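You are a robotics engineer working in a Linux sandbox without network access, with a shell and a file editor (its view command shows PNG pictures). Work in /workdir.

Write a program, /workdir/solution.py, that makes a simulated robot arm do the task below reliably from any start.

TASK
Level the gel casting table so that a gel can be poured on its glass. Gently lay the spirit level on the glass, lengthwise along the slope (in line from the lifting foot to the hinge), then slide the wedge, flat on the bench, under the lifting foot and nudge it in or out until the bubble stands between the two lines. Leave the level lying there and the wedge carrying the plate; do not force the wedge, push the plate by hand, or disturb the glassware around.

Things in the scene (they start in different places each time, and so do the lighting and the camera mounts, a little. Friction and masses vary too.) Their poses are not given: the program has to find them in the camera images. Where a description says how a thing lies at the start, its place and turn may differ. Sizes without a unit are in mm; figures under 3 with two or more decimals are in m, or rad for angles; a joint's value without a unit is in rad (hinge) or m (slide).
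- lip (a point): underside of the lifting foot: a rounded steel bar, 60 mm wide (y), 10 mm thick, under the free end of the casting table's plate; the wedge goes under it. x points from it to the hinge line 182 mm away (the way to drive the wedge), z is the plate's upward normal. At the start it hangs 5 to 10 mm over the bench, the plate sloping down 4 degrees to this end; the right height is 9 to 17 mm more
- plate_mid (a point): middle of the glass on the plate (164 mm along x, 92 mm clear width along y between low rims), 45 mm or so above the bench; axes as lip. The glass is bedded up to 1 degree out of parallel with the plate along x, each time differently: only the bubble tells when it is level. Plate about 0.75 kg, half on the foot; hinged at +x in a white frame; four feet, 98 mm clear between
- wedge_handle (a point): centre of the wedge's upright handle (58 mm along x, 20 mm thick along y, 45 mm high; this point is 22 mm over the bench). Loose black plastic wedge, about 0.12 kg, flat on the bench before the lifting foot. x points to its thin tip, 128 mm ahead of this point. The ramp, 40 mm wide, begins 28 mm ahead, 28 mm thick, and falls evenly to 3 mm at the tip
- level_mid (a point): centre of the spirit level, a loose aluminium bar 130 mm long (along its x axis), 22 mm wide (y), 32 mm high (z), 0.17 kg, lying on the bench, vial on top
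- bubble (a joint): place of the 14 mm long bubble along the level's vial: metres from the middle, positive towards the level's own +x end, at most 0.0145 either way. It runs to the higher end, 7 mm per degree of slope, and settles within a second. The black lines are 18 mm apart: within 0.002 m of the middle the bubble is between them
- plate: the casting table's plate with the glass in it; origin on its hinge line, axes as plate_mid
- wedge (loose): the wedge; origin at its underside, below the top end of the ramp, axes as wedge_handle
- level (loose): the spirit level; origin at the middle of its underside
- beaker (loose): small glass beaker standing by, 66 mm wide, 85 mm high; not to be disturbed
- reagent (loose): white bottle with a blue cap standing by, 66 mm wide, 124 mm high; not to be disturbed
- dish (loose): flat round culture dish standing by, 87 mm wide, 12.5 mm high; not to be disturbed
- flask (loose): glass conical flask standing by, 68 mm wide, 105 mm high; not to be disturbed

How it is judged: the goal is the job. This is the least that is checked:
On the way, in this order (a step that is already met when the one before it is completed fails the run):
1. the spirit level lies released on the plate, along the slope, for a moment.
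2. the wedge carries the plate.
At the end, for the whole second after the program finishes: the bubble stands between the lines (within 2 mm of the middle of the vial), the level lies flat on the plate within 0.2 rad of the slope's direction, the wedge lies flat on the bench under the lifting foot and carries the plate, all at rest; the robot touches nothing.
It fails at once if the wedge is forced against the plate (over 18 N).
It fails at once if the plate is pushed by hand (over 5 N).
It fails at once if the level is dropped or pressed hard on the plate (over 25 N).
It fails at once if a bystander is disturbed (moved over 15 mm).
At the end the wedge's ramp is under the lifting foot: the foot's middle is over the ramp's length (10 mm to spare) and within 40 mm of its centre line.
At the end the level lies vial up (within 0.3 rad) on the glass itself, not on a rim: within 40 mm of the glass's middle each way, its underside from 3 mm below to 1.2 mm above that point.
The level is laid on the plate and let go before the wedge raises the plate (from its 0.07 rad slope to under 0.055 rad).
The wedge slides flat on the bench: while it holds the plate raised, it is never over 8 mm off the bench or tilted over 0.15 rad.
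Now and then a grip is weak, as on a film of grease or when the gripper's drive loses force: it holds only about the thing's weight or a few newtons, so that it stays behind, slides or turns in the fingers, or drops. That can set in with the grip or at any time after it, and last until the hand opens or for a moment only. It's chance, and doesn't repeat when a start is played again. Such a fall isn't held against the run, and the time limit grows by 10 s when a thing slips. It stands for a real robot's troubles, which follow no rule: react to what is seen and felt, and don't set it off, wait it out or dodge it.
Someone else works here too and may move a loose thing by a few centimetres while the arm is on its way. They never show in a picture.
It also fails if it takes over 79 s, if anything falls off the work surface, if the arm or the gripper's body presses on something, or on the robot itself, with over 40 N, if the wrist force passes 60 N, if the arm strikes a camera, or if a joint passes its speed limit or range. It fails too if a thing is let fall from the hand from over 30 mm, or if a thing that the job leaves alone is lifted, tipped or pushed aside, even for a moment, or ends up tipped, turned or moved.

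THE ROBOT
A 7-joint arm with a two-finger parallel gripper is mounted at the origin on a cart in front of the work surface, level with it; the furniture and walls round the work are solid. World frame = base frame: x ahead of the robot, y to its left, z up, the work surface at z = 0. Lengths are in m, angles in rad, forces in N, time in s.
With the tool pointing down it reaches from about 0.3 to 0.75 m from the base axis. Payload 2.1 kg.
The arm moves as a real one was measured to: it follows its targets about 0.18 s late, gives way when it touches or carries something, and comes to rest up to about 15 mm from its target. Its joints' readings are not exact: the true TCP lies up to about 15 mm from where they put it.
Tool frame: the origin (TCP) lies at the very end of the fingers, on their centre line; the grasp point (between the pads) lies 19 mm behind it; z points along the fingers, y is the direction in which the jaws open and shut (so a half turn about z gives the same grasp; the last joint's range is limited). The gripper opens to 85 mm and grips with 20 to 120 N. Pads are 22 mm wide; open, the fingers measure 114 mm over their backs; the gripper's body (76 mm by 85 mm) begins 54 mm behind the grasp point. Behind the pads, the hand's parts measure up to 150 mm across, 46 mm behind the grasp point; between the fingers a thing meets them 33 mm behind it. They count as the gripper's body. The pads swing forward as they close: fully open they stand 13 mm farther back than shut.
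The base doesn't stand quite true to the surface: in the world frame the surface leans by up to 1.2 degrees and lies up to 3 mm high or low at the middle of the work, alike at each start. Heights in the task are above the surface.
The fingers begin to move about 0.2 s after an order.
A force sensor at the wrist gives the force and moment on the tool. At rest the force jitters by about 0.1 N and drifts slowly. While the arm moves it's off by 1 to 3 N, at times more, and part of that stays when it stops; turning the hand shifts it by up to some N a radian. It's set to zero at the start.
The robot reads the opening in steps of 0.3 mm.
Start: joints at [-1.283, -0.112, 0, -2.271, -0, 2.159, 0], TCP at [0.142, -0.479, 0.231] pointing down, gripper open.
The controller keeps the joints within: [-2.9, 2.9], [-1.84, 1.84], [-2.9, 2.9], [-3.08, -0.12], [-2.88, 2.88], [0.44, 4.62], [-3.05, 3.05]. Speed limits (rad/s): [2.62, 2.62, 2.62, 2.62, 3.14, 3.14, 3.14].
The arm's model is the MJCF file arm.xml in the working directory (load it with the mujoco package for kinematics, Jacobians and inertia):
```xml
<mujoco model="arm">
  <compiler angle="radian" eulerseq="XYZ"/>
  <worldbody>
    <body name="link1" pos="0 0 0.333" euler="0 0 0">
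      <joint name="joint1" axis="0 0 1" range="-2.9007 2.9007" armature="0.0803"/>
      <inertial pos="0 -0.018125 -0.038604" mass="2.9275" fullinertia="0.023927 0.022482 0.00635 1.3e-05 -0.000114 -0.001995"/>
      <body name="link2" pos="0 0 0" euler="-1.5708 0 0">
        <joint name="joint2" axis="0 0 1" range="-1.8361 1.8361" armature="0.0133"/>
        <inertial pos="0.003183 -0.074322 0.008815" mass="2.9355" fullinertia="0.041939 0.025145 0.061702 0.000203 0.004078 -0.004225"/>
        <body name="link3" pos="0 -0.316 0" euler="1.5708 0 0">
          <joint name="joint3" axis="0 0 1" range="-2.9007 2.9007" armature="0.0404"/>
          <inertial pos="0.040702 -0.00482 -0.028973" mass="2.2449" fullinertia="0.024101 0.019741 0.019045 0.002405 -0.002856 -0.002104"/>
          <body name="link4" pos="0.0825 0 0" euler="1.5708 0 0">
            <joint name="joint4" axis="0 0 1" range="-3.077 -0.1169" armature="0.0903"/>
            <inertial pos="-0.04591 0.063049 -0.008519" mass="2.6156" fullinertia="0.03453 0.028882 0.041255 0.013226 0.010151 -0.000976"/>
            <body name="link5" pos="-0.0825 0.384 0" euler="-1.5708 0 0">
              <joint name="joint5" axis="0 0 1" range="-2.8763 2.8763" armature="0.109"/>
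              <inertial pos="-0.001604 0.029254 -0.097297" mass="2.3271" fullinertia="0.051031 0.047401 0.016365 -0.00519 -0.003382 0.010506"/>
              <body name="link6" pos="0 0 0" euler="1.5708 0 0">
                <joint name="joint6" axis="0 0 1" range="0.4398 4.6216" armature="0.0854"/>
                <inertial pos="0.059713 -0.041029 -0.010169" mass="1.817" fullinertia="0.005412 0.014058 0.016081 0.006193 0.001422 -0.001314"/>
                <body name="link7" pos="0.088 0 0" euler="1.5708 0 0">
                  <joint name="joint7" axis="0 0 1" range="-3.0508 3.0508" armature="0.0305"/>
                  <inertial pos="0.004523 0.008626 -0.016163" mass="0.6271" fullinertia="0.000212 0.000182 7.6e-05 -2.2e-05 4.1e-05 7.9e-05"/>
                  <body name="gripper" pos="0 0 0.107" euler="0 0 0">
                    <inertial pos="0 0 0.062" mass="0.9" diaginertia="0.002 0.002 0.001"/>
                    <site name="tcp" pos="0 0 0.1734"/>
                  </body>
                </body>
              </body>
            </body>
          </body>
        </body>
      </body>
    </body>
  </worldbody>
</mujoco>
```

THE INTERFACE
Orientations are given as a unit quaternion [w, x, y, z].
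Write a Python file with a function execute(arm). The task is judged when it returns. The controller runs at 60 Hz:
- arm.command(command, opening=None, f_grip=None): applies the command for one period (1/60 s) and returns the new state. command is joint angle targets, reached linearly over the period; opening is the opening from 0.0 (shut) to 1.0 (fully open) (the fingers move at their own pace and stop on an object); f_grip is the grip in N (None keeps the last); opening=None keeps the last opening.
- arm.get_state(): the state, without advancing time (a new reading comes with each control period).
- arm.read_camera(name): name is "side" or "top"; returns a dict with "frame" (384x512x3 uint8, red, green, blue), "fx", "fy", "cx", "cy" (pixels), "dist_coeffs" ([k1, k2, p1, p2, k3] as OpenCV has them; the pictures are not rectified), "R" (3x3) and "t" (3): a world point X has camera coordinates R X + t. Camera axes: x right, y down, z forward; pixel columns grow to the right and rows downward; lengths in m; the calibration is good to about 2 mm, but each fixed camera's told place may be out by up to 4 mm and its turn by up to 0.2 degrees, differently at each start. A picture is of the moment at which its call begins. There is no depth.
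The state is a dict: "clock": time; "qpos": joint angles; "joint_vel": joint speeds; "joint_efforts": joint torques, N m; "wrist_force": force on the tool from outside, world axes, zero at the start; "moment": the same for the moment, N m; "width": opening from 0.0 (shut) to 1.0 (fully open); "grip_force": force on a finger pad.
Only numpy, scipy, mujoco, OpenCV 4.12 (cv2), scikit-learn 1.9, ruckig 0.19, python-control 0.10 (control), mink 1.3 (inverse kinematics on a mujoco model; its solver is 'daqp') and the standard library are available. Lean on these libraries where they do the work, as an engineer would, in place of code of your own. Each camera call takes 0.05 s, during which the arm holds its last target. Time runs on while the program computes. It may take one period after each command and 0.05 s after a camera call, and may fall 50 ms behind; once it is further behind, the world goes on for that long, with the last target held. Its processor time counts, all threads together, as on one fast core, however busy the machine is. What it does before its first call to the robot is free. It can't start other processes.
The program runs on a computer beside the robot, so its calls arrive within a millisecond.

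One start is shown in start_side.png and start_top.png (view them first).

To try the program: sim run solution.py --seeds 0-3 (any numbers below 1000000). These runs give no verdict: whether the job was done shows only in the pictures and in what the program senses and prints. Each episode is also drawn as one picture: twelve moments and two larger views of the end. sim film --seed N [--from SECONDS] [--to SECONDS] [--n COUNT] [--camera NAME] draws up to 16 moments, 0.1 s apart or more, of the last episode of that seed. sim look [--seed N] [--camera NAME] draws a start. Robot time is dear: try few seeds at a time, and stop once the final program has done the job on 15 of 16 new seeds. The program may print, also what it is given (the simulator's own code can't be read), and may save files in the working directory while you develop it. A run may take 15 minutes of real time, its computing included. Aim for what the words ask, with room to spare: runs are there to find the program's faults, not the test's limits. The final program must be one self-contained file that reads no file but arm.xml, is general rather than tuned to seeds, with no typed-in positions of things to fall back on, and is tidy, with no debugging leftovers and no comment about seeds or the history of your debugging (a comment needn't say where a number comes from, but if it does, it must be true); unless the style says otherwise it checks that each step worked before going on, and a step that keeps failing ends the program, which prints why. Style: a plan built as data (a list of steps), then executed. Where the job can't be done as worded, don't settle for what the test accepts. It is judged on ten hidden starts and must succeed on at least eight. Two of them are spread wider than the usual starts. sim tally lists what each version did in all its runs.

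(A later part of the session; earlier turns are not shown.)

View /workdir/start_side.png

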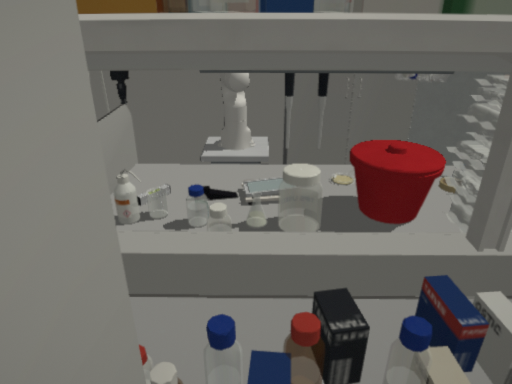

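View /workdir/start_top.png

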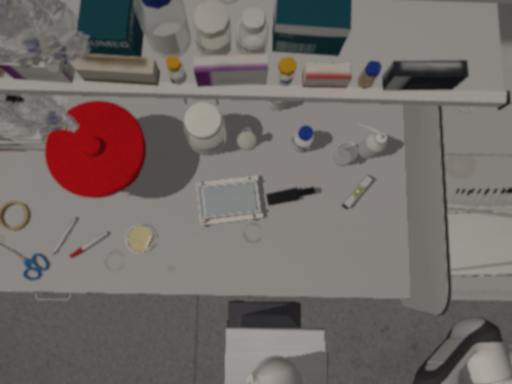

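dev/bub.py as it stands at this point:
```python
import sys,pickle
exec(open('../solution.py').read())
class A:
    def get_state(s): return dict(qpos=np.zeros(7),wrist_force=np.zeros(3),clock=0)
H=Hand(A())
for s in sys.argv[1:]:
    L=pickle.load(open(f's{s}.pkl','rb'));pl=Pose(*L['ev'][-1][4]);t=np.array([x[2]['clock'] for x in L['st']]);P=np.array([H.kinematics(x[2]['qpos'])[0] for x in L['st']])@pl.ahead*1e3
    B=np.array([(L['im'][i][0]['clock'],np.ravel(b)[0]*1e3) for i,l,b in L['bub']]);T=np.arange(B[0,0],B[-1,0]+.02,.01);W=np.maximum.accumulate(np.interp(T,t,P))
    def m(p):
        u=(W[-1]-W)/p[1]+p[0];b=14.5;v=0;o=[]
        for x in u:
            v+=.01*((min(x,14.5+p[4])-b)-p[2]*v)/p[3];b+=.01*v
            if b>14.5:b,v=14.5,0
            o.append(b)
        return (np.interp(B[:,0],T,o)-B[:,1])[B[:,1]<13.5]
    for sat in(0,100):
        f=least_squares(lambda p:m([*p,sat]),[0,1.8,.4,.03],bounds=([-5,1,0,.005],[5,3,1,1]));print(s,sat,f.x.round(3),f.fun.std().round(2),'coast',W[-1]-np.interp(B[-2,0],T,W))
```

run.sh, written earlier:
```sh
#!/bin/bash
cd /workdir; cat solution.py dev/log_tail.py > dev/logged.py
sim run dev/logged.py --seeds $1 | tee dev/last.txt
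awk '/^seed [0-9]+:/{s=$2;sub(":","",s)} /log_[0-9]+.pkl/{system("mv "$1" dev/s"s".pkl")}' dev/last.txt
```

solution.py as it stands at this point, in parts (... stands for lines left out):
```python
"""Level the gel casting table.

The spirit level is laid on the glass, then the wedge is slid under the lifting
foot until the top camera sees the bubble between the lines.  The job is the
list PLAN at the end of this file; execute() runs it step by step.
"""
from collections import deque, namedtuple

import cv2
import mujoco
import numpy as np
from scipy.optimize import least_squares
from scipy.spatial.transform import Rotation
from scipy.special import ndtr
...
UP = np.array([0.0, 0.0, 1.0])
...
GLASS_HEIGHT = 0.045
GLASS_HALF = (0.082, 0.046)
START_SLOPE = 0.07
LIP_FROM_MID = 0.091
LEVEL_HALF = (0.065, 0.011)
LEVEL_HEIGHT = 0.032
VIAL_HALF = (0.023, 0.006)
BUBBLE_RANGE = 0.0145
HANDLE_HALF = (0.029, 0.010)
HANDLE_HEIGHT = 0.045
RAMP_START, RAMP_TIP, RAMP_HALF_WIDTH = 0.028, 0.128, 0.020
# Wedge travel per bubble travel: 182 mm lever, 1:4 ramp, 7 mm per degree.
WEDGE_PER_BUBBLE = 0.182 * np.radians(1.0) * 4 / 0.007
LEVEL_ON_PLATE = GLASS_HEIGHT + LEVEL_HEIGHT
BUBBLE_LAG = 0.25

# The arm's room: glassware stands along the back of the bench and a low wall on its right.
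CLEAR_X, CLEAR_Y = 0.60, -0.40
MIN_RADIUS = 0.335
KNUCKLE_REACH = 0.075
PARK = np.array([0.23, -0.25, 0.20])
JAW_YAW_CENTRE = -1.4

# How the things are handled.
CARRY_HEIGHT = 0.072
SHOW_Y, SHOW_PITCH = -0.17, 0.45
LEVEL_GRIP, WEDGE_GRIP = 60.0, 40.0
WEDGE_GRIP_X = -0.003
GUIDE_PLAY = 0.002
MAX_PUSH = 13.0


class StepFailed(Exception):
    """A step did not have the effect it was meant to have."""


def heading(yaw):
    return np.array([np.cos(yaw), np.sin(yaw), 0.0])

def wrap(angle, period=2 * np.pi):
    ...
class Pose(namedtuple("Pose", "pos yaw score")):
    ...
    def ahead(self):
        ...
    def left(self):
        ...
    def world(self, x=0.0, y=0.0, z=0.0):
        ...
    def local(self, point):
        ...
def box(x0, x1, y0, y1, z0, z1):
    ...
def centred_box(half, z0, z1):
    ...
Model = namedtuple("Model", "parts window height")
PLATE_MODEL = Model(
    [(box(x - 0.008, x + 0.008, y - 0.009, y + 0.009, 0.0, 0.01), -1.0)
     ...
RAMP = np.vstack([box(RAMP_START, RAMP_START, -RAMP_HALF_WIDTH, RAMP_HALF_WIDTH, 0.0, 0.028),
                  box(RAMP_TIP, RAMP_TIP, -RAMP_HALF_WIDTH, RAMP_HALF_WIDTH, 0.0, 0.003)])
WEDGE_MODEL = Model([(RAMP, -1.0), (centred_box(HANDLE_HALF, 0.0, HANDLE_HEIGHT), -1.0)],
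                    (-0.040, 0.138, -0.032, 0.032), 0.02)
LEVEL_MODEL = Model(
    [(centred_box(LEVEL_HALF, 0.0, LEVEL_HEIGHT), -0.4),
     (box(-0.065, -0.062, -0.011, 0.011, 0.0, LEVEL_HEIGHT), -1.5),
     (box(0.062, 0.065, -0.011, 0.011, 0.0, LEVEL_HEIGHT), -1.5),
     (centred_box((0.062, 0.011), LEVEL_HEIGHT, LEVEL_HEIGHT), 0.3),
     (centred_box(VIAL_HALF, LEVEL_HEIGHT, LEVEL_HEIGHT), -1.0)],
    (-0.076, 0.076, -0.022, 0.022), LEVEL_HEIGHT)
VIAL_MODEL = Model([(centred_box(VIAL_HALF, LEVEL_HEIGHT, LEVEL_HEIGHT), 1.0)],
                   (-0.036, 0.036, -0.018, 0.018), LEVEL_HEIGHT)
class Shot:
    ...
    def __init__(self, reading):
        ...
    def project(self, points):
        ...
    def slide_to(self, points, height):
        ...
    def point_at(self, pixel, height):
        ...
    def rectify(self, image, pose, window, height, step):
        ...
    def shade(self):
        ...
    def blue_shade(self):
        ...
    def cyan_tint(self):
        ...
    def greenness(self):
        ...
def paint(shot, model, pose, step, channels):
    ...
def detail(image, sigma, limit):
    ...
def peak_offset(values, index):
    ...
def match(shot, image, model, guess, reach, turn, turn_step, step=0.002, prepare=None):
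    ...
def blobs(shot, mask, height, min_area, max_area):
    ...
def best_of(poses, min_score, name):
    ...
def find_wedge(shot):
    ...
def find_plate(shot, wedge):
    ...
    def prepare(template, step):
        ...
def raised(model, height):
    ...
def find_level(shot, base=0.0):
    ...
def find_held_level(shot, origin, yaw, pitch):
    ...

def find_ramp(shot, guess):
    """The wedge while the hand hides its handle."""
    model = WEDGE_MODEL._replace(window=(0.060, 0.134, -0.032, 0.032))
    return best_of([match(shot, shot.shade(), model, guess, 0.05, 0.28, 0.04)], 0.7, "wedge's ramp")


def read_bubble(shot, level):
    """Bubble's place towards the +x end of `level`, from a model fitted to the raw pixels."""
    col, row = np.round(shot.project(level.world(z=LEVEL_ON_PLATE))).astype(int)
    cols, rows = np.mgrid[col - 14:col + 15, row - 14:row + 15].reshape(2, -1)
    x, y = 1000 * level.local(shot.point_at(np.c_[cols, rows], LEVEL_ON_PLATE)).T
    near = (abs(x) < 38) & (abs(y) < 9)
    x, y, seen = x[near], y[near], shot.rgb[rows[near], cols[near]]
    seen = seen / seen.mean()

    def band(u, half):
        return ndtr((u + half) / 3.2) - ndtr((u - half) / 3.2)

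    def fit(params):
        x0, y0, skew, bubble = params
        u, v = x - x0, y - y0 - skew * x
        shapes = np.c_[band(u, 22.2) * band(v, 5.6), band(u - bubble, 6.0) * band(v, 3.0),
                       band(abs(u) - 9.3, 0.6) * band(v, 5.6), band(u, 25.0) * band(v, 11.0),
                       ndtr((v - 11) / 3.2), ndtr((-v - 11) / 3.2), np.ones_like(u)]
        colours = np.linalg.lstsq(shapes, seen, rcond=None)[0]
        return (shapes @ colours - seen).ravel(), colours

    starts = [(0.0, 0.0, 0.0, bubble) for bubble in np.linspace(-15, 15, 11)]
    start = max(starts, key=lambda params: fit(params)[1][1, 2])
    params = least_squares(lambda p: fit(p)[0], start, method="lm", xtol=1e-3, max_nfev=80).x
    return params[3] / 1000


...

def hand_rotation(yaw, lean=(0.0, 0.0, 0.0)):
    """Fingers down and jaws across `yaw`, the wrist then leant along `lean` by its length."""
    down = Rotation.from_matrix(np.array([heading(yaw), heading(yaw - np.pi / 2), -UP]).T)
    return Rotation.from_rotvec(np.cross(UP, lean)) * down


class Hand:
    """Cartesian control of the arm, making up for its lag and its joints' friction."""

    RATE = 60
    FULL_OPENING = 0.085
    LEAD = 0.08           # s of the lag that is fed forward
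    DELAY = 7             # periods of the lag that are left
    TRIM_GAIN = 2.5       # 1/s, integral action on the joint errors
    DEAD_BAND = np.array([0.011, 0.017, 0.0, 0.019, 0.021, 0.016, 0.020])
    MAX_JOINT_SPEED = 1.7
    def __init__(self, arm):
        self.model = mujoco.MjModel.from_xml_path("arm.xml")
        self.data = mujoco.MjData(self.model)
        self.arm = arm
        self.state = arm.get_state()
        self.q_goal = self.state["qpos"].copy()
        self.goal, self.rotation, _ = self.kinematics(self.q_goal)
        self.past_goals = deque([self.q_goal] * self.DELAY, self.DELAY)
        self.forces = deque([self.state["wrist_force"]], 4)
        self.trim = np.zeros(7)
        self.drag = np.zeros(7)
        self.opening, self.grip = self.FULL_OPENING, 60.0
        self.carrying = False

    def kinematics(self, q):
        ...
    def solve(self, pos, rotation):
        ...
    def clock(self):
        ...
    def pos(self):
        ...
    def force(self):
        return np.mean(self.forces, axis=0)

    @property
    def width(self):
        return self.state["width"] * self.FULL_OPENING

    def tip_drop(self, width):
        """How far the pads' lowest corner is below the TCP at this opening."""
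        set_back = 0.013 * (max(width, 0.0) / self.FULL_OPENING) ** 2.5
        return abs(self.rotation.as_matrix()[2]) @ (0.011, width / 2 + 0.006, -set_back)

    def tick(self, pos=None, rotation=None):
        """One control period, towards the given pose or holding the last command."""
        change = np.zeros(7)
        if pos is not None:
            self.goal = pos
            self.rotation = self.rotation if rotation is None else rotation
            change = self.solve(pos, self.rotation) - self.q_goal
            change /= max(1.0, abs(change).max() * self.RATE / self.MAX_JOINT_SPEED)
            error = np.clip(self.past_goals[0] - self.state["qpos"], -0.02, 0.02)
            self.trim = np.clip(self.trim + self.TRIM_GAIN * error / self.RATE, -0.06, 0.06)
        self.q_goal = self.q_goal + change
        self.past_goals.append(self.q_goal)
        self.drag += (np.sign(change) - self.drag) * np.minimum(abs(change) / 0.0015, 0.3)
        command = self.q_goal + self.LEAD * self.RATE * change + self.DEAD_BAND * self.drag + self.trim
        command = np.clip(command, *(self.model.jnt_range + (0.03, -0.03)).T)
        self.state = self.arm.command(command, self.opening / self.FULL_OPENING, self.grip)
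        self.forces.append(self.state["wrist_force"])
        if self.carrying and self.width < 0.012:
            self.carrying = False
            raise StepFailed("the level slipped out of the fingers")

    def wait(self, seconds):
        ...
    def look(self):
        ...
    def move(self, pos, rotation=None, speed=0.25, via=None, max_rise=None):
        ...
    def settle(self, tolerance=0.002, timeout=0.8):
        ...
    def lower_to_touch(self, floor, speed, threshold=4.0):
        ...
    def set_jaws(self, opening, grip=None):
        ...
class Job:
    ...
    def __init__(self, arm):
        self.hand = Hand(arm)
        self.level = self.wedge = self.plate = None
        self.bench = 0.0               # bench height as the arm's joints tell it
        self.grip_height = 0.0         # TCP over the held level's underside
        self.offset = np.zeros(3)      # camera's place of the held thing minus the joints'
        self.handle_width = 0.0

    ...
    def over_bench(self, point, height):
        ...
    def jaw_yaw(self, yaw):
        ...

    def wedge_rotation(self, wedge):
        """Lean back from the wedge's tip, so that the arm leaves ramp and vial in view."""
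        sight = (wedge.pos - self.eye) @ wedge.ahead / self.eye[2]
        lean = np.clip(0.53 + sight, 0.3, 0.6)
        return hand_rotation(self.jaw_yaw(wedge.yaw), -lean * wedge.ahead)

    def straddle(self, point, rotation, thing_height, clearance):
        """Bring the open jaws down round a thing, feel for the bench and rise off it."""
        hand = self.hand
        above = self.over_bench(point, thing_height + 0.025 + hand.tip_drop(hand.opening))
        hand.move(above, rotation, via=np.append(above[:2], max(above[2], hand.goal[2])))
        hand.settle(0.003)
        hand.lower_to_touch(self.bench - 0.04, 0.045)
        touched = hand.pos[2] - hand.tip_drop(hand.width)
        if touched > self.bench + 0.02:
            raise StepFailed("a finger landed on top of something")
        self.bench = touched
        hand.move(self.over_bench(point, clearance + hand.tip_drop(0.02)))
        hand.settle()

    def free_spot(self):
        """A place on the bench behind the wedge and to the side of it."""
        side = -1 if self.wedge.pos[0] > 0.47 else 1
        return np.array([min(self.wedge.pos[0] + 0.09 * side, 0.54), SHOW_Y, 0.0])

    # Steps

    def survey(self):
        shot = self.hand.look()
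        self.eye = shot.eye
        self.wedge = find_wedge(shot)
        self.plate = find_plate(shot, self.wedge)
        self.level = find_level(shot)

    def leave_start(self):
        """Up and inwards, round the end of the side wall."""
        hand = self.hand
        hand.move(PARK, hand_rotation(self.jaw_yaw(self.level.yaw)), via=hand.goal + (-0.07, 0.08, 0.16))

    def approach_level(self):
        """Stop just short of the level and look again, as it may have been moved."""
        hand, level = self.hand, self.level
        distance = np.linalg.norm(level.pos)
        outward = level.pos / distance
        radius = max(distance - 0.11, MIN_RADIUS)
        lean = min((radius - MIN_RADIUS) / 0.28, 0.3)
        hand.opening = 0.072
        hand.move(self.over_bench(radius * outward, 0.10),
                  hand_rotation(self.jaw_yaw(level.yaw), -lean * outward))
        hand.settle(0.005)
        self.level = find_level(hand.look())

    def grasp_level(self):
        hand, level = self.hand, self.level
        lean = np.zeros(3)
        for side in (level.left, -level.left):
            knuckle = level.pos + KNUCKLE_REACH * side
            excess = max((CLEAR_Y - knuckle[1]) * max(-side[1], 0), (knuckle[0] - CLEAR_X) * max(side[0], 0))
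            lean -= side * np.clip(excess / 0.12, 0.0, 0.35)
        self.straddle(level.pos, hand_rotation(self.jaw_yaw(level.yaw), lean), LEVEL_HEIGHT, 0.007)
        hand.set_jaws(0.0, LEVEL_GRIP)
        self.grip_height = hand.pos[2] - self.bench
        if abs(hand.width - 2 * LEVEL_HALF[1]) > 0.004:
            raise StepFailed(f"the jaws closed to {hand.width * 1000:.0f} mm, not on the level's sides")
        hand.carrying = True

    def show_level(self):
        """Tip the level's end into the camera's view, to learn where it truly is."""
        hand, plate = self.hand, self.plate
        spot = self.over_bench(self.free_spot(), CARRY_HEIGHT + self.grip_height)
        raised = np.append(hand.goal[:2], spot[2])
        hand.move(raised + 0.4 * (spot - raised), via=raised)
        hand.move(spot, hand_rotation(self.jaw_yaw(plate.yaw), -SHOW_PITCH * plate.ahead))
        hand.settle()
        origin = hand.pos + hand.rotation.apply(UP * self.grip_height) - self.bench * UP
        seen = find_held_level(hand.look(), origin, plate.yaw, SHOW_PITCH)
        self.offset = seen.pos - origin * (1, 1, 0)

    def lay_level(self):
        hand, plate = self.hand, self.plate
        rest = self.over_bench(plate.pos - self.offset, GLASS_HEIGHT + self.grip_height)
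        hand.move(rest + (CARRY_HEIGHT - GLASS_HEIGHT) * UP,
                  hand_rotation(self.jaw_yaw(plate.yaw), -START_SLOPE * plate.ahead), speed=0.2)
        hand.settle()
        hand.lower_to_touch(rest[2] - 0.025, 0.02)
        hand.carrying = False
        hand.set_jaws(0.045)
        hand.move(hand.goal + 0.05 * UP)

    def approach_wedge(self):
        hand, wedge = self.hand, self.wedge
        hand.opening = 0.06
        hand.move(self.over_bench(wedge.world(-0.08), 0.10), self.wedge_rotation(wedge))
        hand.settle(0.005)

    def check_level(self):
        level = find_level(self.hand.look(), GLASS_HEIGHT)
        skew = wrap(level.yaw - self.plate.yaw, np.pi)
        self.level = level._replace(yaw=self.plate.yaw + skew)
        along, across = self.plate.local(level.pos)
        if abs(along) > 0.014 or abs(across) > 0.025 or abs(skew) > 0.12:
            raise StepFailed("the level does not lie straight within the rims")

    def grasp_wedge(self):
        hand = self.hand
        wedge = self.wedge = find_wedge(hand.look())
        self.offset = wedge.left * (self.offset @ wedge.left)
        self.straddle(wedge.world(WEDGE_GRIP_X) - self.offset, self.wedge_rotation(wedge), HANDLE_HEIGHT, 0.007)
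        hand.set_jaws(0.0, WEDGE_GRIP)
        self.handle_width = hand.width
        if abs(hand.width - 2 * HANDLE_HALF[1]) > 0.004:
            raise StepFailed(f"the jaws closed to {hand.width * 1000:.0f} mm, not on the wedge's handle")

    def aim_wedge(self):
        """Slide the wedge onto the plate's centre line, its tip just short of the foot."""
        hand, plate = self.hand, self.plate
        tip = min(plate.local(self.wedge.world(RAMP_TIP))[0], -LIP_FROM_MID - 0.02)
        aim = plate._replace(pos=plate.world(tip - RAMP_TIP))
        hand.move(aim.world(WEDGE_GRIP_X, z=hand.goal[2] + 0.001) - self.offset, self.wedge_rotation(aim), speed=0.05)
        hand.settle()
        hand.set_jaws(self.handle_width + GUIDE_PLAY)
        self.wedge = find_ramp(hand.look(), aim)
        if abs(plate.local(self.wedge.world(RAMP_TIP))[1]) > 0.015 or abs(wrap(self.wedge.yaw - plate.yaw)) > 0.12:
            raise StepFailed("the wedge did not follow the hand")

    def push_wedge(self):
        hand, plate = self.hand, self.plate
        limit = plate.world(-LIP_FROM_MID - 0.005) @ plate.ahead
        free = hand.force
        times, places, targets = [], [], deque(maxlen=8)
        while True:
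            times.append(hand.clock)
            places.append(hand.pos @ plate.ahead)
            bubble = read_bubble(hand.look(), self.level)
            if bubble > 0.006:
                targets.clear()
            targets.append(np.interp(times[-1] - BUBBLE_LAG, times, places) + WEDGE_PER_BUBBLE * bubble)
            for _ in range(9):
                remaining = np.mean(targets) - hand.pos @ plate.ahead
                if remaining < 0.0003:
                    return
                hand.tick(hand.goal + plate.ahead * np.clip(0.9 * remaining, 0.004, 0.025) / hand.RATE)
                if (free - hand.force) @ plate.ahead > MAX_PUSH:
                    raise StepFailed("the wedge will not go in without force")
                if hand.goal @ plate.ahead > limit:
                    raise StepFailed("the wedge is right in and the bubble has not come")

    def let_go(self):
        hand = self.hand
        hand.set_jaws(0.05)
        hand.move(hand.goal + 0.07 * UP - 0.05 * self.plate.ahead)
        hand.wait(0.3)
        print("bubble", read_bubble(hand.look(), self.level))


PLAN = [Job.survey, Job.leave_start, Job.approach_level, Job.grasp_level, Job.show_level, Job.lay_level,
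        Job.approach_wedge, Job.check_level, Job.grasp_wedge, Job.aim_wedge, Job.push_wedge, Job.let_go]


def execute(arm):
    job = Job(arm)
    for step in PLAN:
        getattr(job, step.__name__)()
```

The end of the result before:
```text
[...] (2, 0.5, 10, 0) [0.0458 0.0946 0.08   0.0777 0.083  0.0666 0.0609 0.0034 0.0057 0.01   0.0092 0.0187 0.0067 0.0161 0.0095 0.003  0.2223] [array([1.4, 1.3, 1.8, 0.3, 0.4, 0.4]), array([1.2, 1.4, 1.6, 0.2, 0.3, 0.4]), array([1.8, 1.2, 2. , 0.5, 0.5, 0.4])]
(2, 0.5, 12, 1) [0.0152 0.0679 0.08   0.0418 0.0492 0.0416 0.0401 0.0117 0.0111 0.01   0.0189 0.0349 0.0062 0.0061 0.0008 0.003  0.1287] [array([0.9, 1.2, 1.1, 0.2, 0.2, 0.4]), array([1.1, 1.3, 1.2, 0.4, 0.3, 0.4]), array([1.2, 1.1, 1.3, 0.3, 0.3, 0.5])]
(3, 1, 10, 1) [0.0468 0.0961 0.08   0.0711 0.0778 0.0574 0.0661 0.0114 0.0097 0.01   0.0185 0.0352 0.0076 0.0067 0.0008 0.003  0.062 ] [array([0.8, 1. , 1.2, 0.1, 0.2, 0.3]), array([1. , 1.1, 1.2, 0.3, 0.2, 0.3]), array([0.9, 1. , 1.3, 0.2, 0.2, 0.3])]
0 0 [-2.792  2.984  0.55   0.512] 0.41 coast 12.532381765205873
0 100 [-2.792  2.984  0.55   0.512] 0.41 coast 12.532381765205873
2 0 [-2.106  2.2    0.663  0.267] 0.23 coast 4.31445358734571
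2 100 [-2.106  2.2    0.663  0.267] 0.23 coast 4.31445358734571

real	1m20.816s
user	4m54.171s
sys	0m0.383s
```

```bash
cd /workdir/dev; cat >> bub.py <<'E'
    k=np.where(t>B[-2,0]-.6)[0][::5]
    for i in k: print(round(t[i],2),round(P[i],1),round(H.kinematics(L['st'][i][2]['qpos'])[0][2]*1e3,1),L['st'][i][2]['wrist_force'].round(1),round(L['st'][i][2]['width']*85,1))
    print(B[-8:].round(2).T)
for x in L['st']:
    if 13.7<x[2]['clock']<14.1: print(round(x[2]['clock'],2),round(x[2]['grip_force'],1),round(x[2]['width']*85,1),end='|')
E
python3 bub.py 0 2
```

```text
0 0 [-2.792  2.984  0.55   0.512] 0.41 coast 12.532381765205873
0 100 [-2.792  2.984  0.55   0.512] 0.41 coast 12.532381765205873
36.43 21.7 17.4 [ 1.5 -5.2  1.3] 21.7
36.57 22.2 17.3 [ 1.4 -5.   1.3] 21.7
36.7 22.6 17.4 [ 1.4 -5.1  1.1] 21.7
36.78 22.8 17.4 [ 1.3 -4.9  1.1] 21.7
36.92 23.2 17.4 [ 1.6 -4.9  1. ] 21.7
37.0 23.5 17.4 [ 1.7 -4.9  1.1] 21.7
37.13 23.9 17.4 [ 1.5 -5.   0.7] 21.7
37.22 24.0 17.3 [ 1.6 -5.   0.9] 21.7
37.3 24.0 17.4 [ 1.1 -5.   1.9] 22.9
37.38 24.5 17.6 [ 0.5 -4.3  2.3] 34.8
37.47 26.5 18.0 [-0.1 -1.1  2.1] 47.2
37.55 30.6 19.1 [ 0.5 -1.   2.2] 50.0
37.63 34.0 20.2 [ 0.1 -0.2  2.7] 50.0
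37.72 35.8 21.0 [ 0.4 -0.2  3.2] 50.0
37.8 36.0 21.3 [ 0.5 -0.4  3.1] 50.0
37.88 35.2 21.9 [-0.4  0.4  3. ] 50.0
37.97 29.2 25.4 [0.7 1.2 1.8] 50.0
38.05 16.2 35.4 [-1.5  0.5 -0. ] 50.0
38.13 -1.4 54.3 [-1.4  0.1  2.7] 50.0
38.22 -18.9 77.5 [ 0.7 -1.7  4.9] 50.0
38.3 -31.8 97.7 [ 1.3 -1.2  5.1] 50.0
38.38 -37.2 109.4 [ 0.3 -2.6  6.1] 50.0
38.47 -36.6 112.3 [ 0.4 -0.7  4.3] 50.0
38.55 -34.8 111.0 [-0.  -0.3  3.5] 50.0
38.63 -33.3 109.4 [-0.  -0.   2.7] 50.0
[[35.83 36.03 36.23 36.43 36.63 36.83 37.03 38.63]
 [ 2.67  2.29  1.81  1.59  1.21  0.46 -0.22 -1.32]]
2 0 [-2.106  2.2    0.663  0.267] 0.23 coast 4.31445358734571
2 100 [-2.106  2.2    0.663  0.267] 0.23 coast 4.31445358734571
37.48 86.8 17.1 [ 1.3 -5.6 -0.2] 21.7
37.57 87.1 17.0 [ 1.2 -5.9 -0.3] 21.7
37.7 87.5 17.1 [ 1.3 -5.8 -0.3] 21.7
37.78 87.8 17.1 [ 1.4 -5.6 -0.3] 21.7
37.92 88.2 17.1 [ 1.3 -5.8 -0.3] 21.7
38.0 88.4 17.1 [ 1.4 -5.7 -0.2] 21.7
38.13 88.9 17.1 [ 1.4 -5.6 -0.6] 21.7
38.22 89.1 17.1 [ 1.2 -5.7 -0.5] 21.7
38.3 89.1 17.1 [ 1.2 -5.6 -0.6] 21.7
38.38 89.6 16.4 [-1.1 -5.1 -0.2] 32.2
38.47 91.5 15.2 [-0.6 -3.7 -3. ] 44.6
38.55 92.7 14.5 [-0.1 -4.9 -1.5] 50.0
38.63 92.8 14.5 [-0.  -4.4 -1.6] 50.0
38.72 92.8 14.5 [-0.2 -4.5 -1.7] 50.0
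38.8 92.8 14.5 [-0.2 -4.3 -1.7] 50.0
38.88 92.4 14.9 [-0.  -1.3 -2.8] 50.0
38.97 90.7 18.6 [-0.3 -0.2 -2.7] 50.0
39.05 84.2 28.9 [-1.3 -0.4 -1.7] 50.0
39.13 72.2 45.6 [ 1.3  0.8 -2.1] 50.0
39.22 56.9 67.4 [ 0.2 -0.2 -1.3] 50.0
39.3 42.8 91.0 [ 0.6 -1.6  0.6] 50.0
39.38 34.2 108.7 [ 0.5 -1.5  2.6] 50.0
39.47 32.2 116.2 [ 0.2 -1.2  1. ] 50.0
39.55 33.3 116.3 [ 0.4 -0.2 -0.8] 50.0
39.63 34.6 114.6 [ 0.4 -0.5 -0.8] 50.0
[[36.82 37.02 37.22 37.42 37.62 37.82 38.02 39.65]
 [ 3.46  2.71  2.34  1.78  1.05  0.61  0.23 -1.82]]
13.72 61.5 20.6|13.73 61.5 20.6|13.75 61.5 20.6|13.77 61.5 20.6|13.78 60.9 20.6|13.8 61.2 20.6|13.82 61.2 20.6|13.83 61.2 20.6|13.85 47.5 20.9|13.87 25.0 21.4|13.88 16.7 21.7|13.9 15.1 21.7|13.92 13.2 21.7|13.93 12.4 21.7|13.95 11.5 21.7|13.97 65.3 20.1|13.98 65.0 20.1|14.0 65.0 20.1|14.02 65.0 20.1|14.03 65.0 20.1|14.05 65.0 20.1|14.07 65.0 20.1|14.08 65.1 20.1|
```

```bash
cd /workdir; cat > dev/ed.py <<'E'
class Ed:
    def __enter__(s): s.t=open('/workdir/solution.py').read(); return s
    def __exit__(s,e,*a):
        if not e: open('/workdir/solution.py','w').write(s.t)
    def r(s,a,b): assert s.t.count(a)==1,(s.t.count(a),a); s.t=s.t.replace(a,b)
    def span(s,a,z,b):
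        i=s.t.index(a); j=s.t.index(z,i) if z else len(s.t); s.t=s.t[:i]+b+s.t[j:]
E
cd dev; python3 - <<'E'
from ed import Ed
with Ed() as e:
    e.span("    LEAD = 0.08","    MAX_JOINT_SPEED",'''    DELAY = 11            # periods by which the arm is meant to trail its goal
    LEAD = np.array([0.025, 0.075, 0.05, 0.05, 0.055, 0.047, 0.05])     # s, speed feed-forward
    FRICTION = np.array([0.9, 0.85, 0.8, 1.5, 2.8, 0.55, 0.5])          # N m
    JOINT_STIFFNESS = np.diag([67.0, 44.0, 48.0, 38.0, 92.0, 44.0, 19.0])
    TOOL_STIFFNESS = np.diag([310.0] * 3 + [23.0] * 3)
    ERROR_GAIN, TRIM_GAIN = 0.5, 2.0
''')
    e.r("        self.trim = np.zeros(7)\n","        self.error = np.zeros(7)\n        self.trim = np.zeros(7)\n")
    e.span("            error = np.clip(self.past_goals[0]","        command = np.clip(",'''            speed = abs(self.q_goal - self.past_goals[0]).max() * self.RATE / self.DELAY
            gain = self.TRIM_GAIN / (1 + (speed / 0.12) ** 2)
            self.error = np.clip(self.past_goals[0] - self.state["qpos"], -0.02, 0.02)
            self.trim = np.clip(self.trim + gain * self.error / self.RATE, -0.06, 0.06)
        self.q_goal = self.q_goal + change
        self.past_goals.append(self.q_goal)
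        self.drag += (np.sign(change) - self.drag) * np.minimum(abs(change) / 0.0008, 0.3)
        jacobian = self.kinematics(self.q_goal)[2]
        stiffness = self.JOINT_STIFFNESS + jacobian.T @ self.TOOL_STIFFNESS @ jacobian
        command = (self.q_goal + self.LEAD * self.RATE * change + self.ERROR_GAIN * self.error
                   + self.trim + np.linalg.solve(stiffness, self.FRICTION * self.drag))
''')
    e.r('''def read_bubble(''','''def find_handle(shot, guess):
    """The wedge while the plate hides its ramp."""
    model = WEDGE_MODEL._replace(window=(-0.040, 0.032, -0.032, 0.032))
    return best_of([match(shot, shot.shade(), model, guess, 0.04, 0.12, 0.04)], 0.6, "wedge's handle")


def read_bubble(''')
    e.r('''    return params[3] / 1000
''','''    vial, bubble = fit(params)[1][:2]
    if vial[1] - vial[2] < 0.3 or bubble[2] < 0.25 or abs(params[3]) > 18:
        raise StepFailed("the bubble is not to be seen")
    return params[3] / 1000
''')
    e.r("PARK = np.array([0.23, -0.25, 0.20])","PARK = np.array([0.14, -0.305, 0.22])")
    e.r("BUBBLE_LAG = 0.25","BUBBLE_LAG = 0.4")
    e.r("WEDGE_GRIP_X = -0.003\n","WEDGE_GRIP_X, WEDGE_PUSH_X = -0.003, 0.018\n")
    e.r("        self.handle_width = 0.0\n","        self.handle_width = 0.0\n        self.wedge_is_in = False\n")
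    e.r("self.level = self.wedge = self.plate = None","self.level = self.wedge = self.plate = self.eye = None")
    e.span("    def straddle","    def free_spot",'''    def hover(self, point, rotation, height):
        """Bring the fingertips to a height over a point, arriving from above."""
        hand = self.hand
        above = self.over_bench(point, height + tip_drop(rotation, hand.opening))
        hand.move(above, rotation, via=np.append(above[:2], max(above[2], hand.goal[2])))
        hand.settle(0.003)

    def straddle(self, point, rotation, start_height):
        """Bring the open jaws down round a thing, feel for the bench and rise off it."""
        hand = self.hand
        self.hover(point, rotation, start_height)
        hand.lower_to_touch(self.bench - 0.04, 0.033)
        touched = hand.pos[2] - tip_drop(rotation, hand.width)
        if touched > self.bench + 0.026:
            raise StepFailed("a finger landed on top of something")
        self.bench = touched
        hand.move(self.over_bench(point, TIP_CLEARANCE + tip_drop(rotation, 0.02)))
        hand.settle()

    def is_on_plate(self, thing):
        return bool(np.all(abs(self.plate.local(thing.pos)) < np.add(GLASS_HALF, 0.03)))

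    def level_is_laid(self):
        along, across = abs(self.plate.local(self.level.pos))
        return along < 0.014 and across < 0.025 and abs(self.level.yaw - self.plate.yaw) < 0.12

    def see_level(self, shot):
        """Update the level's pose, with its +x end taken as the one towards the hinge."""
        level = find_level(shot)
        if self.is_on_plate(level):
            level = find_level(shot, GLASS_HEIGHT)
        self.level = level._replace(yaw=self.plate.yaw + wrap(level.yaw - self.plate.yaw, np.pi))

''')
    e.span("    def tip_drop","    def tick","")
    e.r("class Hand:\n",'''def tip_drop(rotation, width):
    """How far the pads' lowest corner is below the TCP at this opening."""
    set_back = 0.013 * (max(width, 0.0) / Hand.FULL_OPENING) ** 2.5
    return abs(rotation.as_matrix()[2]) @ (0.011, width / 2 + 0.006, -set_back)


class Hand:
''')
    e.span("    def survey","    def show_level",'''    def survey(self):
        shot = self.hand.look()
        self.eye = shot.eye
        self.wedge = find_wedge(shot)
        self.plate = find_plate(shot, self.wedge)
        self.see_level(shot)

    def leave_start(self):
        """Up and inwards, round the end of the side wall."""
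        hand = self.hand
        yaw = min(self.jaw_yaw(self.level.yaw), -0.5)
        hand.move(hand.goal + (-0.02, 0.08, 0.10))
        hand.move(PARK, hand_rotation(max(yaw, -2.3)))

    def locate(self):
        shot = self.hand.look()
        self.see_level(shot)
        if not self.wedge_is_in:
            self.wedge = find_wedge(shot)

    def approach_level(self):
        """Stop just short of the level and look again, as it may have been moved."""
        hand, level = self.hand, self.level
        distance = np.linalg.norm(level.pos)
        outward = level.pos / distance
        radius = max(distance - 0.11, MIN_RADIUS)
        lean = min((radius - MIN_RADIUS) / 0.28, 0.3)
        hand.opening = 0.05 if self.is_on_plate(level) else 0.072
        hand.move(self.over_bench(radius * outward, TRAVEL_HEIGHT),
                  hand_rotation(self.jaw_yaw(level.yaw), -lean * outward))
        hand.settle(0.005)
        # Close to the base the arm hides the level; the previous look then stands.
        with suppress(StepFailed):
            self.see_level(hand.look())

    def grasp_level(self):
        hand, level = self.hand, self.level
        yaw = self.jaw_yaw(level.yaw)
        if self.is_on_plate(level):
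            # The fingers must not touch the plate: take the level by its upper half.
            rotation = hand_rotation(yaw, -START_SLOPE * self.plate.ahead)
            self.hover(level.pos, rotation, LEVEL_ON_PLATE + 0.015)
            hand.move(self.over_bench(level.pos, GLASS_HEIGHT + 0.016), speed=0.02, max_rise=4.0)
            hand.settle()
            base = GLASS_HEIGHT
        else:
            # Lean away from the wall and the glassware where a knuckle would come near them.
            lean = np.zeros(3)
            for side in (level.left, -level.left):
                knuckle = level.pos + KNUCKLE_REACH * side
                excess = max((CLEAR_Y - knuckle[1]) * max(-side[1], 0),
                             (knuckle[0] - CLEAR_X) * max(side[0], 0))
                lean -= side * np.clip(excess / 0.12, 0.0, 0.35)
            self.straddle(level.pos, hand_rotation(yaw, lean), LEVEL_HEIGHT + 0.025)
            base = 0.0
        hand.set_jaws(0.0, LEVEL_GRIP)
        self.grip_height = hand.pos[2] - self.bench - base
        if abs(hand.width - 2 * LEVEL_HALF[1]) > 0.004:
            raise StepFailed(f"the jaws closed to {hand.width * 1000:.0f} mm, not on the level's sides")
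        hand.carrying = True

''')
    e.span("    def lay_level",None,'''    def lay_level(self):
        hand, plate = self.hand, self.plate
        rest = self.over_bench(plate.pos - self.offset, GLASS_HEIGHT + self.grip_height)
        hand.move(rest + (CARRY_HEIGHT - GLASS_HEIGHT) * UP,
                  hand_rotation(self.jaw_yaw(plate.yaw), -START_SLOPE * plate.ahead), speed=0.2)
        hand.settle()
        hand.lower_to_touch(rest[2] - 0.025, 0.02)
        self.bench += min(hand.pos[2] - rest[2], 0.0)
        hand.carrying = False
        hand.set_jaws(0.045)
        hand.move(self.over_bench(hand.goal, TRAVEL_HEIGHT))

    def approach_wedge(self):
        hand, wedge = self.hand, self.wedge
        hand.opening = 0.06
        hand.move(self.over_bench(wedge.world(-0.08), TRAVEL_HEIGHT), self.wedge_rotation(wedge))
        hand.settle(0.005)

    def check_level(self):
        self.see_level(self.hand.look())
        if not self.level_is_laid():
            raise StepFailed("the level does not lie straight within the rims")

    def grasp_wedge(self):
        hand, shot = self.hand, self.hand.look()
        wedge = self.wedge = find_handle(shot, self.wedge) if self.wedge_is_in else find_wedge(shot)
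        self.straddle(wedge.world(WEDGE_GRIP_X), self.wedge_rotation(wedge), HANDLE_HEIGHT + 0.01)
        hand.set_jaws(0.0, WEDGE_GRIP)
        self.handle_width = hand.width
        if abs(hand.width - 2 * HANDLE_HALF[1]) > 0.004:
            raise StepFailed(f"the jaws closed to {hand.width * 1000:.0f} mm, not on the wedge's handle")

    def aim_wedge(self):
        """Slide the wedge to where the push starts, and slacken the jaws into a guide."""
        hand, plate = self.hand, self.plate
        bubble = read_bubble(hand.look(), self.level)
        if self.wedge_is_in and bubble < 0.8 * BUBBLE_RANGE:
            hand.move(hand.goal + min(WEDGE_PER_BUBBLE * bubble - 0.015, 0.0) * plate.ahead, speed=0.02)
            hand.settle()
            hand.set_jaws(self.handle_width + GUIDE_PLAY)
            return
        tip = min(plate.local(self.wedge.world(RAMP_TIP))[0], -LIP_FROM_MID - 0.02)
        aim = plate._replace(pos=plate.world(tip - RAMP_TIP))
        hand.move(aim.world(WEDGE_GRIP_X, -self.aim_error, hand.goal[2] + 0.001),
                  self.wedge_rotation(aim), speed=0.05)
        hand.settle()
        hand.set_jaws(self.handle_width + GUIDE_PLAY)
        self.wedge, self.wedge_is_in = find_ramp(hand.look(), aim), False
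        miss = plate.local(self.wedge.world(RAMP_TIP))[1]
        if abs(miss) > 0.015 or abs(wrap(self.wedge.yaw - plate.yaw)) > 0.12:
            self.aim_error += np.clip(miss, -0.007, 0.007)
            raise StepFailed("the wedge does not point at the lifting foot")

    def push_wedge(self):
        """Push the ramp's back with the fingers' edges until the bubble rests in the middle.

        Being only guided, the wedge lies flat under its own weight, so the bubble
        reads the same now as it will once the hand has gone.
        """
        hand, ahead = self.hand, self.plate.ahead
        limit = self.plate.world(-LIP_FROM_MID - 0.008) @ ahead
        free = hand.force
        times, places, targets = [], [], deque(maxlen=12)
        pushing, last_push = True, hand.clock
        self.wedge_is_in = True
        while hand.clock - last_push < 1.0:
            times.append(hand.clock)
            places.append(hand.pos @ ahead)
            bubble = read_bubble(hand.look(), self.level)
            # Each reading tells where the hand must end; near the end they are averaged.
            if bubble > 0.005:
                targets.clear()
            targets.append(np.interp(times[-1] - BUBBLE_LAG, times, places) + WEDGE_PER_BUBBLE * bubble)
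            for _ in range(9):
                remaining = np.mean(targets) - hand.pos @ ahead
                pushing = remaining > (0.0006 if pushing else 0.0012)
                if not pushing:
                    hand.tick()
                    continue
                top_speed = 0.04 if limit - places[-1] > 0.10 else 0.025
                hand.tick(hand.goal + ahead * np.clip(40 * remaining ** 2 + 0.6 * remaining, 0.004, top_speed) / hand.RATE)
                last_push = hand.clock
                if (free - hand.force) @ ahead > MAX_PUSH:
                    raise StepFailed("the wedge will not go in without force")
                if hand.goal @ ahead > limit:
                    raise StepFailed("the wedge is right in and the bubble has not come")

    def leave_wedge(self):
        """Take the load off first, or the arm would spring forward as the jaws open."""
        hand, plate = self.hand, self.plate
        self.wedge = plate._replace(pos=hand.pos * (1, 1, 0) - WEDGE_PUSH_X * plate.ahead)
        hand.move(hand.goal - 0.022 * plate.ahead, speed=0.04)
        hand.set_jaws(0.055)
        hand.move(self.over_bench(self.wedge.world(-0.06), TRAVEL_HEIGHT))
        hand.wait(0.3)

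    def check_bubble(self):
        shot = self.hand.look()
        self.see_level(shot)
        bubble = read_bubble(shot, self.level)
        if abs(bubble) > BUBBLE_TOLERANCE:
            raise StepFailed(f"the bubble is {bubble * 1000:+.1f} mm from the middle")
        print(f"The table is level: the bubble reads {bubble * 1000:+.1f} mm from the middle.")

    # Ways back from a failed step

    def withdraw(self):
        """Set down what is still held, open the jaws and rise."""
        hand = self.hand
        if hand.carrying:
            hand.carrying = False
            hand.move(hand.goal, hand_rotation(self.jaw_yaw(self.plate.yaw)))
            hand.settle()
            with suppress(StepFailed):
                hand.lower_to_touch(self.bench - 0.01, 0.03)
        hand.set_jaws(max(hand.opening, 0.05))
        hand.move(self.over_bench(hand.goal, TRAVEL_HEIGHT + 0.02))

    def stand_clear(self):
        self.withdraw()
        self.hand.move(PARK, hand_rotation(JAW_YAW_CENTRE), speed=0.3, via=PARK_APPROACH)
        self.hand.settle(0.005)


# `needed` says whether a step is still to be done.  After a failure `recover`
# is run and the plan is taken up again at the step named by `resume`.
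Step = namedtuple("Step", "name action recover resume needed", defaults=[None, None, None])


def level_not_laid(job):
    return not job.wedge_is_in and not job.level_is_laid()


def plate_is_down(job):
    return not job.wedge_is_in


PLAN = [
    Step("survey the bench", Job.survey),
    Step("leave the start", Job.leave_start),
    Step("locate the loose things", Job.locate, Job.stand_clear),
    Step("approach the level", Job.approach_level, needed=level_not_laid),
    Step("grasp the level", Job.grasp_level, Job.withdraw, "approach the level", level_not_laid),
    Step("show the level", Job.show_level, Job.stand_clear, "locate the loose things", level_not_laid),
    Step("lay the level", Job.lay_level, Job.stand_clear, "locate the loose things", level_not_laid),
    Step("approach the wedge", Job.approach_wedge),
    Step("check the level", Job.check_level, Job.stand_clear, "locate the loose things", plate_is_down),
    Step("grasp the wedge", Job.grasp_wedge, Job.withdraw, "approach the wedge"),
    Step("aim the wedge", Job.aim_wedge, Job.withdraw, "approach the wedge"),
    Step("push the wedge", Job.push_wedge, Job.leave_wedge, "approach the wedge"),
    Step("leave the wedge", Job.leave_wedge),
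    Step("check the bubble", Job.check_bubble, None, "approach the wedge"),
]


def execute(arm):
    job = Job(arm)
    names = [step.name for step in PLAN]
    failures = Counter()
    index = 0
    while index < len(PLAN):
        step = PLAN[index]
        try:
            if step.needed is None or step.needed(job):
                step.action(job)
            index += 1
        except StepFailed as reason:
            failures[step.name] += 1
            print(f"Could not {step.name}: {reason}.")
            if step.recover:
                step.recover(job)
            if failures[step.name] == MAX_TRIES:
                print(f"Giving up: failed {MAX_TRIES} times to {step.name}.")
                return
            index = names.index(step.resume or step.name)
''')
    e.r("from collections import deque, namedtuple\n","from collections import Counter, deque, namedtuple\nfrom contextlib import suppress\n")
    e.r("MAX_PUSH = 13.0\n","MAX_PUSH = 13.0\nBUBBLE_TOLERANCE = 0.0012\nMAX_TRIES = 3\n")
    e.r("CARRY_HEIGHT = 0.072\n","TIP_CLEARANCE = 0.007\nTRAVEL_HEIGHT = 0.105\nCARRY_HEIGHT = 0.068\n")
    e.r("JAW_YAW_CENTRE = -1.4\n","PARK_APPROACH = np.array([0.38, -0.12, 0.18])\nJAW_YAW_CENTRE = -1.4\n")
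    e.r("        self.handle_width = 0.0\n","        self.aim_error = 0.0           # sideways miss of the wedge's tip, to be aimed off\n        self.handle_width = 0.0\n")
E
./run.sh 108,86,23,12
```

```text
seed 108: ran (37.63 s, 0.07 s of it while the program computed)
  peaks (forces smoothed over 0.04 s; joint_speed as a share of its limit): {'wrist_N': 22.02, 'joint_speed': 0.54}; upsets: ['level was moved 27 mm at 2.8 s']
  printed:
      0.0 survey w85.1 g0 dF[0 0 0] level [ 0.448  -0.3705] 0.33 s0.84 plate [0.4564 0.1971] 1.50
      2.1 leave_start w85.1 g0 dF[3. 3. 3.] 
      2.1 locate w85.1 g0 dF[0. 0. 0.] 
      3.4 approach_level w71.9 g0 dF[4. 3. 5.] level [ 0.4342 -0.3919] 0.32 s0.62
      8.8 grasp_level w20.1 g59 dF[ 8. 19. 19.] bench 0.0117 gh 0.0236
     12.0 show_level w20.1 g60 dF[ 3. 13.  7.] off [-0.0005  0.0024]
     17.2 lay_level w45.1 g0 dF[2. 3. 7.] 
     18.7 approach_wedge w60.1 g0 dF[2. 4. 3.] 
     18.7 check_level w60.1 g0 dF[0. 0. 0.] [-0.003   0.0113] 0.020 s0.86
     23.2 grasp_wedge w19.6 g40 dF[11.  4. 21.] bench 0.0058 gh 0.0236
     24.2 aim_wedge w21.7 g0 dF[1. 1. 2.] [-0.1197 -0.0007] -0.006 s0.96
     34.0 push_wedge w21.7 g2 dF[2. 6. 4.] 
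     36.2 leave_wedge w54.9 g0 dF[3. 7. 5.] 
    The table is level: the bubble reads -0.4 mm from the middle.
     36.2 check_bubble w54.9 g0 dF[0. 0. 0.] 
    log_94509.pkl
seed 86: ran (52.63 s, 0.07 s of it while the program computed)
  peaks (forces smoothed over 0.04 s; joint_speed as a share of its limit): {'wrist_N': 10.96, 'joint_speed': 0.55}
  printed:
      0.0 survey w85.1 g0 dF[0 0 0] level [ 0.6421 -0.2695] 1.31 s0.80 plate [0.5329 0.1014] 1.51
      1.8 leave_start w85.1 g0 dF[3. 3. 3.] 
      1.8 locate w85.1 g0 dF[0. 0. 0.] 
      3.7 approach_level w71.9 g0 dF[2. 3. 2.] level [ 0.6421 -0.2695] 1.31 s0.80
      7.8 grasp_level w22.4 g55 dF[10.  4. 17.] bench 0.0124 gh 0.0164
     10.3 show_level w22.4 g55 dF[2. 2. 5.] off [-0.0062 -0.    ]
     15.2 lay_level w45.1 g0 dF[3. 3. 9.] 
     16.8 approach_wedge w60.1 g0 dF[4. 4. 2.] 
     16.8 check_level w60.1 g0 dF[0. 0. 0.] [-0.0013  0.01  ] 0.015 s0.80
     21.9 grasp_wedge w19.6 g42 dF[ 5.  2. 16.] bench 0.0080 gh 0.0164
     23.0 aim_wedge w21.7 g0 dF[1. 0. 2.] [-0.1377  0.0039] 0.015 s0.97
     34.0 push_wedge w21.7 g2 dF[1. 7. 2.] 
     36.2 leave_wedge w54.9 g0 dF[3. 7. 3.] 
     36.2 check_bubble w54.9 g0 dF[0. 0. 0.] 
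    Could not check the bubble: the bubble is -1.5 mm from the middle.
     36.8 approach_wedge w60.1 g0 dF[1. 3. 2.] 
     41.9 grasp_wedge w19.8 g38 dF[ 8.  3. 18.] bench 0.0060 gh 0.0164
     43.4 aim_wedge w21.9 g0 dF[1. 3. 1.] [-0.0075  0.0112] 0.036 s0.97
     49.0 push_wedge w21.9 g2 dF[1. 6. 1.] 
     51.2 leave_wedge w54.9 g0 dF[2. 6. 4.] 
    The table is level: the bubble reads -0.9 mm from the middle.
     51.2 check_bubble w54.9 g0 dF[0. 0. 0.] 
    log_87046.pkl
seed 23: ran (40.7 s, 0.07 s of it while the program computed)
  peaks (forces smoothed over 0.04 s; joint_speed as a share of its limit): {'wrist_N': 15.98, 'joint_speed': 0.55}; upsets: ['level was moved 27 mm at 2.7 s']
  printed:
      0.0 survey w85.1 g0 dF[0 0 0] level [ 0.5283 -0.3842] -0.06 s0.63 plate [0.5437 0.2663] 1.37
      1.8 leave_start w85.1 g0 dF[3. 4. 3.] 
      1.8 locate w85.1 g0 dF[0. 0. 0.] 
      3.3 approach_level w71.9 g0 dF[4. 2. 4.] level [ 0.5494 -0.3673] -0.08 s0.63
      7.6 grasp_level w22.9 g54 dF[ 6.  4. 12.] bench 0.0128 gh 0.0148
     11.3 show_level w22.9 g54 dF[7. 7. 3.] off [ 0.0033 -0.0011]
     17.3 lay_level w45.1 g0 dF[2. 4. 6.] 
     18.8 approach_wedge w60.1 g0 dF[3. 4. 5.] 
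     18.8 check_level w60.1 g0 dF[0. 0. 0.] [-0.0009  0.0063] 0.001 s0.74
     23.9 grasp_wedge w19.3 g42 dF[11.  3. 18.] bench 0.0051 gh 0.0148
     23.9 aim_wedge w19.3 g42 dF[0. 0. 0.] [-0.1196 -0.0075] -0.019 s0.94
    Could not aim the wedge: the bubble is not to be seen.
     26.1 approach_wedge w60.1 g0 dF[3. 2. 4.] 
     26.1 check_level w60.1 g0 dF[0. 0. 0.] [-0.0009  0.0063] -0.001 s0.74
     30.9 grasp_wedge w19.3 g42 dF[ 9.  3. 17.] bench 0.0051 gh 0.0148
     30.9 aim_wedge w19.3 g42 dF[0. 0. 0.] [-0.1191 -0.0059] -0.026 s0.94
    Could not aim the wedge: the bubble is not to be seen.
     33.1 approach_wedge w60.1 g0 dF[2. 4. 3.] 
     33.1 check_level w60.1 g0 dF[0. 0. 0.] [-0.0009  0.0064] 0.003 s0.74
     37.9 grasp_wedge w19.6 g42 dF[10.  4. 17.] bench 0.0050 gh 0.0148
     37.9 aim_wedge w19.6 g42 dF[0. 0. 0.] [-0.1189 -0.0044] -0.034 s0.94
    Could not aim the wedge: the bubble is not to be seen.
    Giving up: failed 3 times to aim the wedge.
    log_63559.pkl
seed 12: ran (34.98 s, 0.07 s of it while the program computed)
  peaks (forces smoothed over 0.04 s; joint_speed as a share of its limit): {'wrist_N': 13.11, 'joint_speed': 0.43}
  printed:
      0.0 survey w85.1 g0 dF[0 0 0] level [ 0.381  -0.2562] 2.35 s0.81 plate [0.6138 0.0397] 1.52
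      1.8 leave_start w85.1 g0 dF[2. 3. 3.] 
      1.8 locate w85.1 g0 dF[0. 0. 0.] 
      3.0 approach_level w71.9 g0 dF[2. 4. 4.] level [ 0.3813 -0.2564] 2.33 s0.79
      7.9 grasp_level w20.6 g60 dF[ 7.  6. 29.] bench 0.0112 gh 0.0091
     10.5 show_level w20.6 g60 dF[2. 3. 3.] off [-0.0004  0.0021]
     15.1 lay_level w45.1 g0 dF[2. 4. 6.] 
     16.5 approach_wedge w60.1 g0 dF[3. 5. 3.] 
     16.5 check_level w60.1 g0 dF[0. 0. 0.] [-0.0045  0.0042] -0.013 s0.84
     21.3 grasp_wedge w19.3 g39 dF[ 4.  4. 24.] bench 0.0096 gh 0.0091
     22.5 aim_wedge w21.4 g0 dF[1. 1. 3.] [-0.1422  0.0023] 0.016 s0.92
     31.4 push_wedge w21.4 g3 dF[1. 7. 2.] 
     33.5 leave_wedge w54.9 g0 dF[2. 7. 5.] 
    The table is level: the bubble reads -0.4 mm from the middle.
     33.5 check_bubble w54.9 g0 dF[0. 0. 0.] 
    log_78093.pkl
seed 12 drawn, picture: /workdir/pics/film_12_12.png
seed 23 drawn, picture: /workdir/pics/film_12_23.png
seed 86 drawn, picture: /workdir/pics/film_12_86.png
seed 108 drawn, picture: /workdir/pics/film_12_108.png
4 run
```

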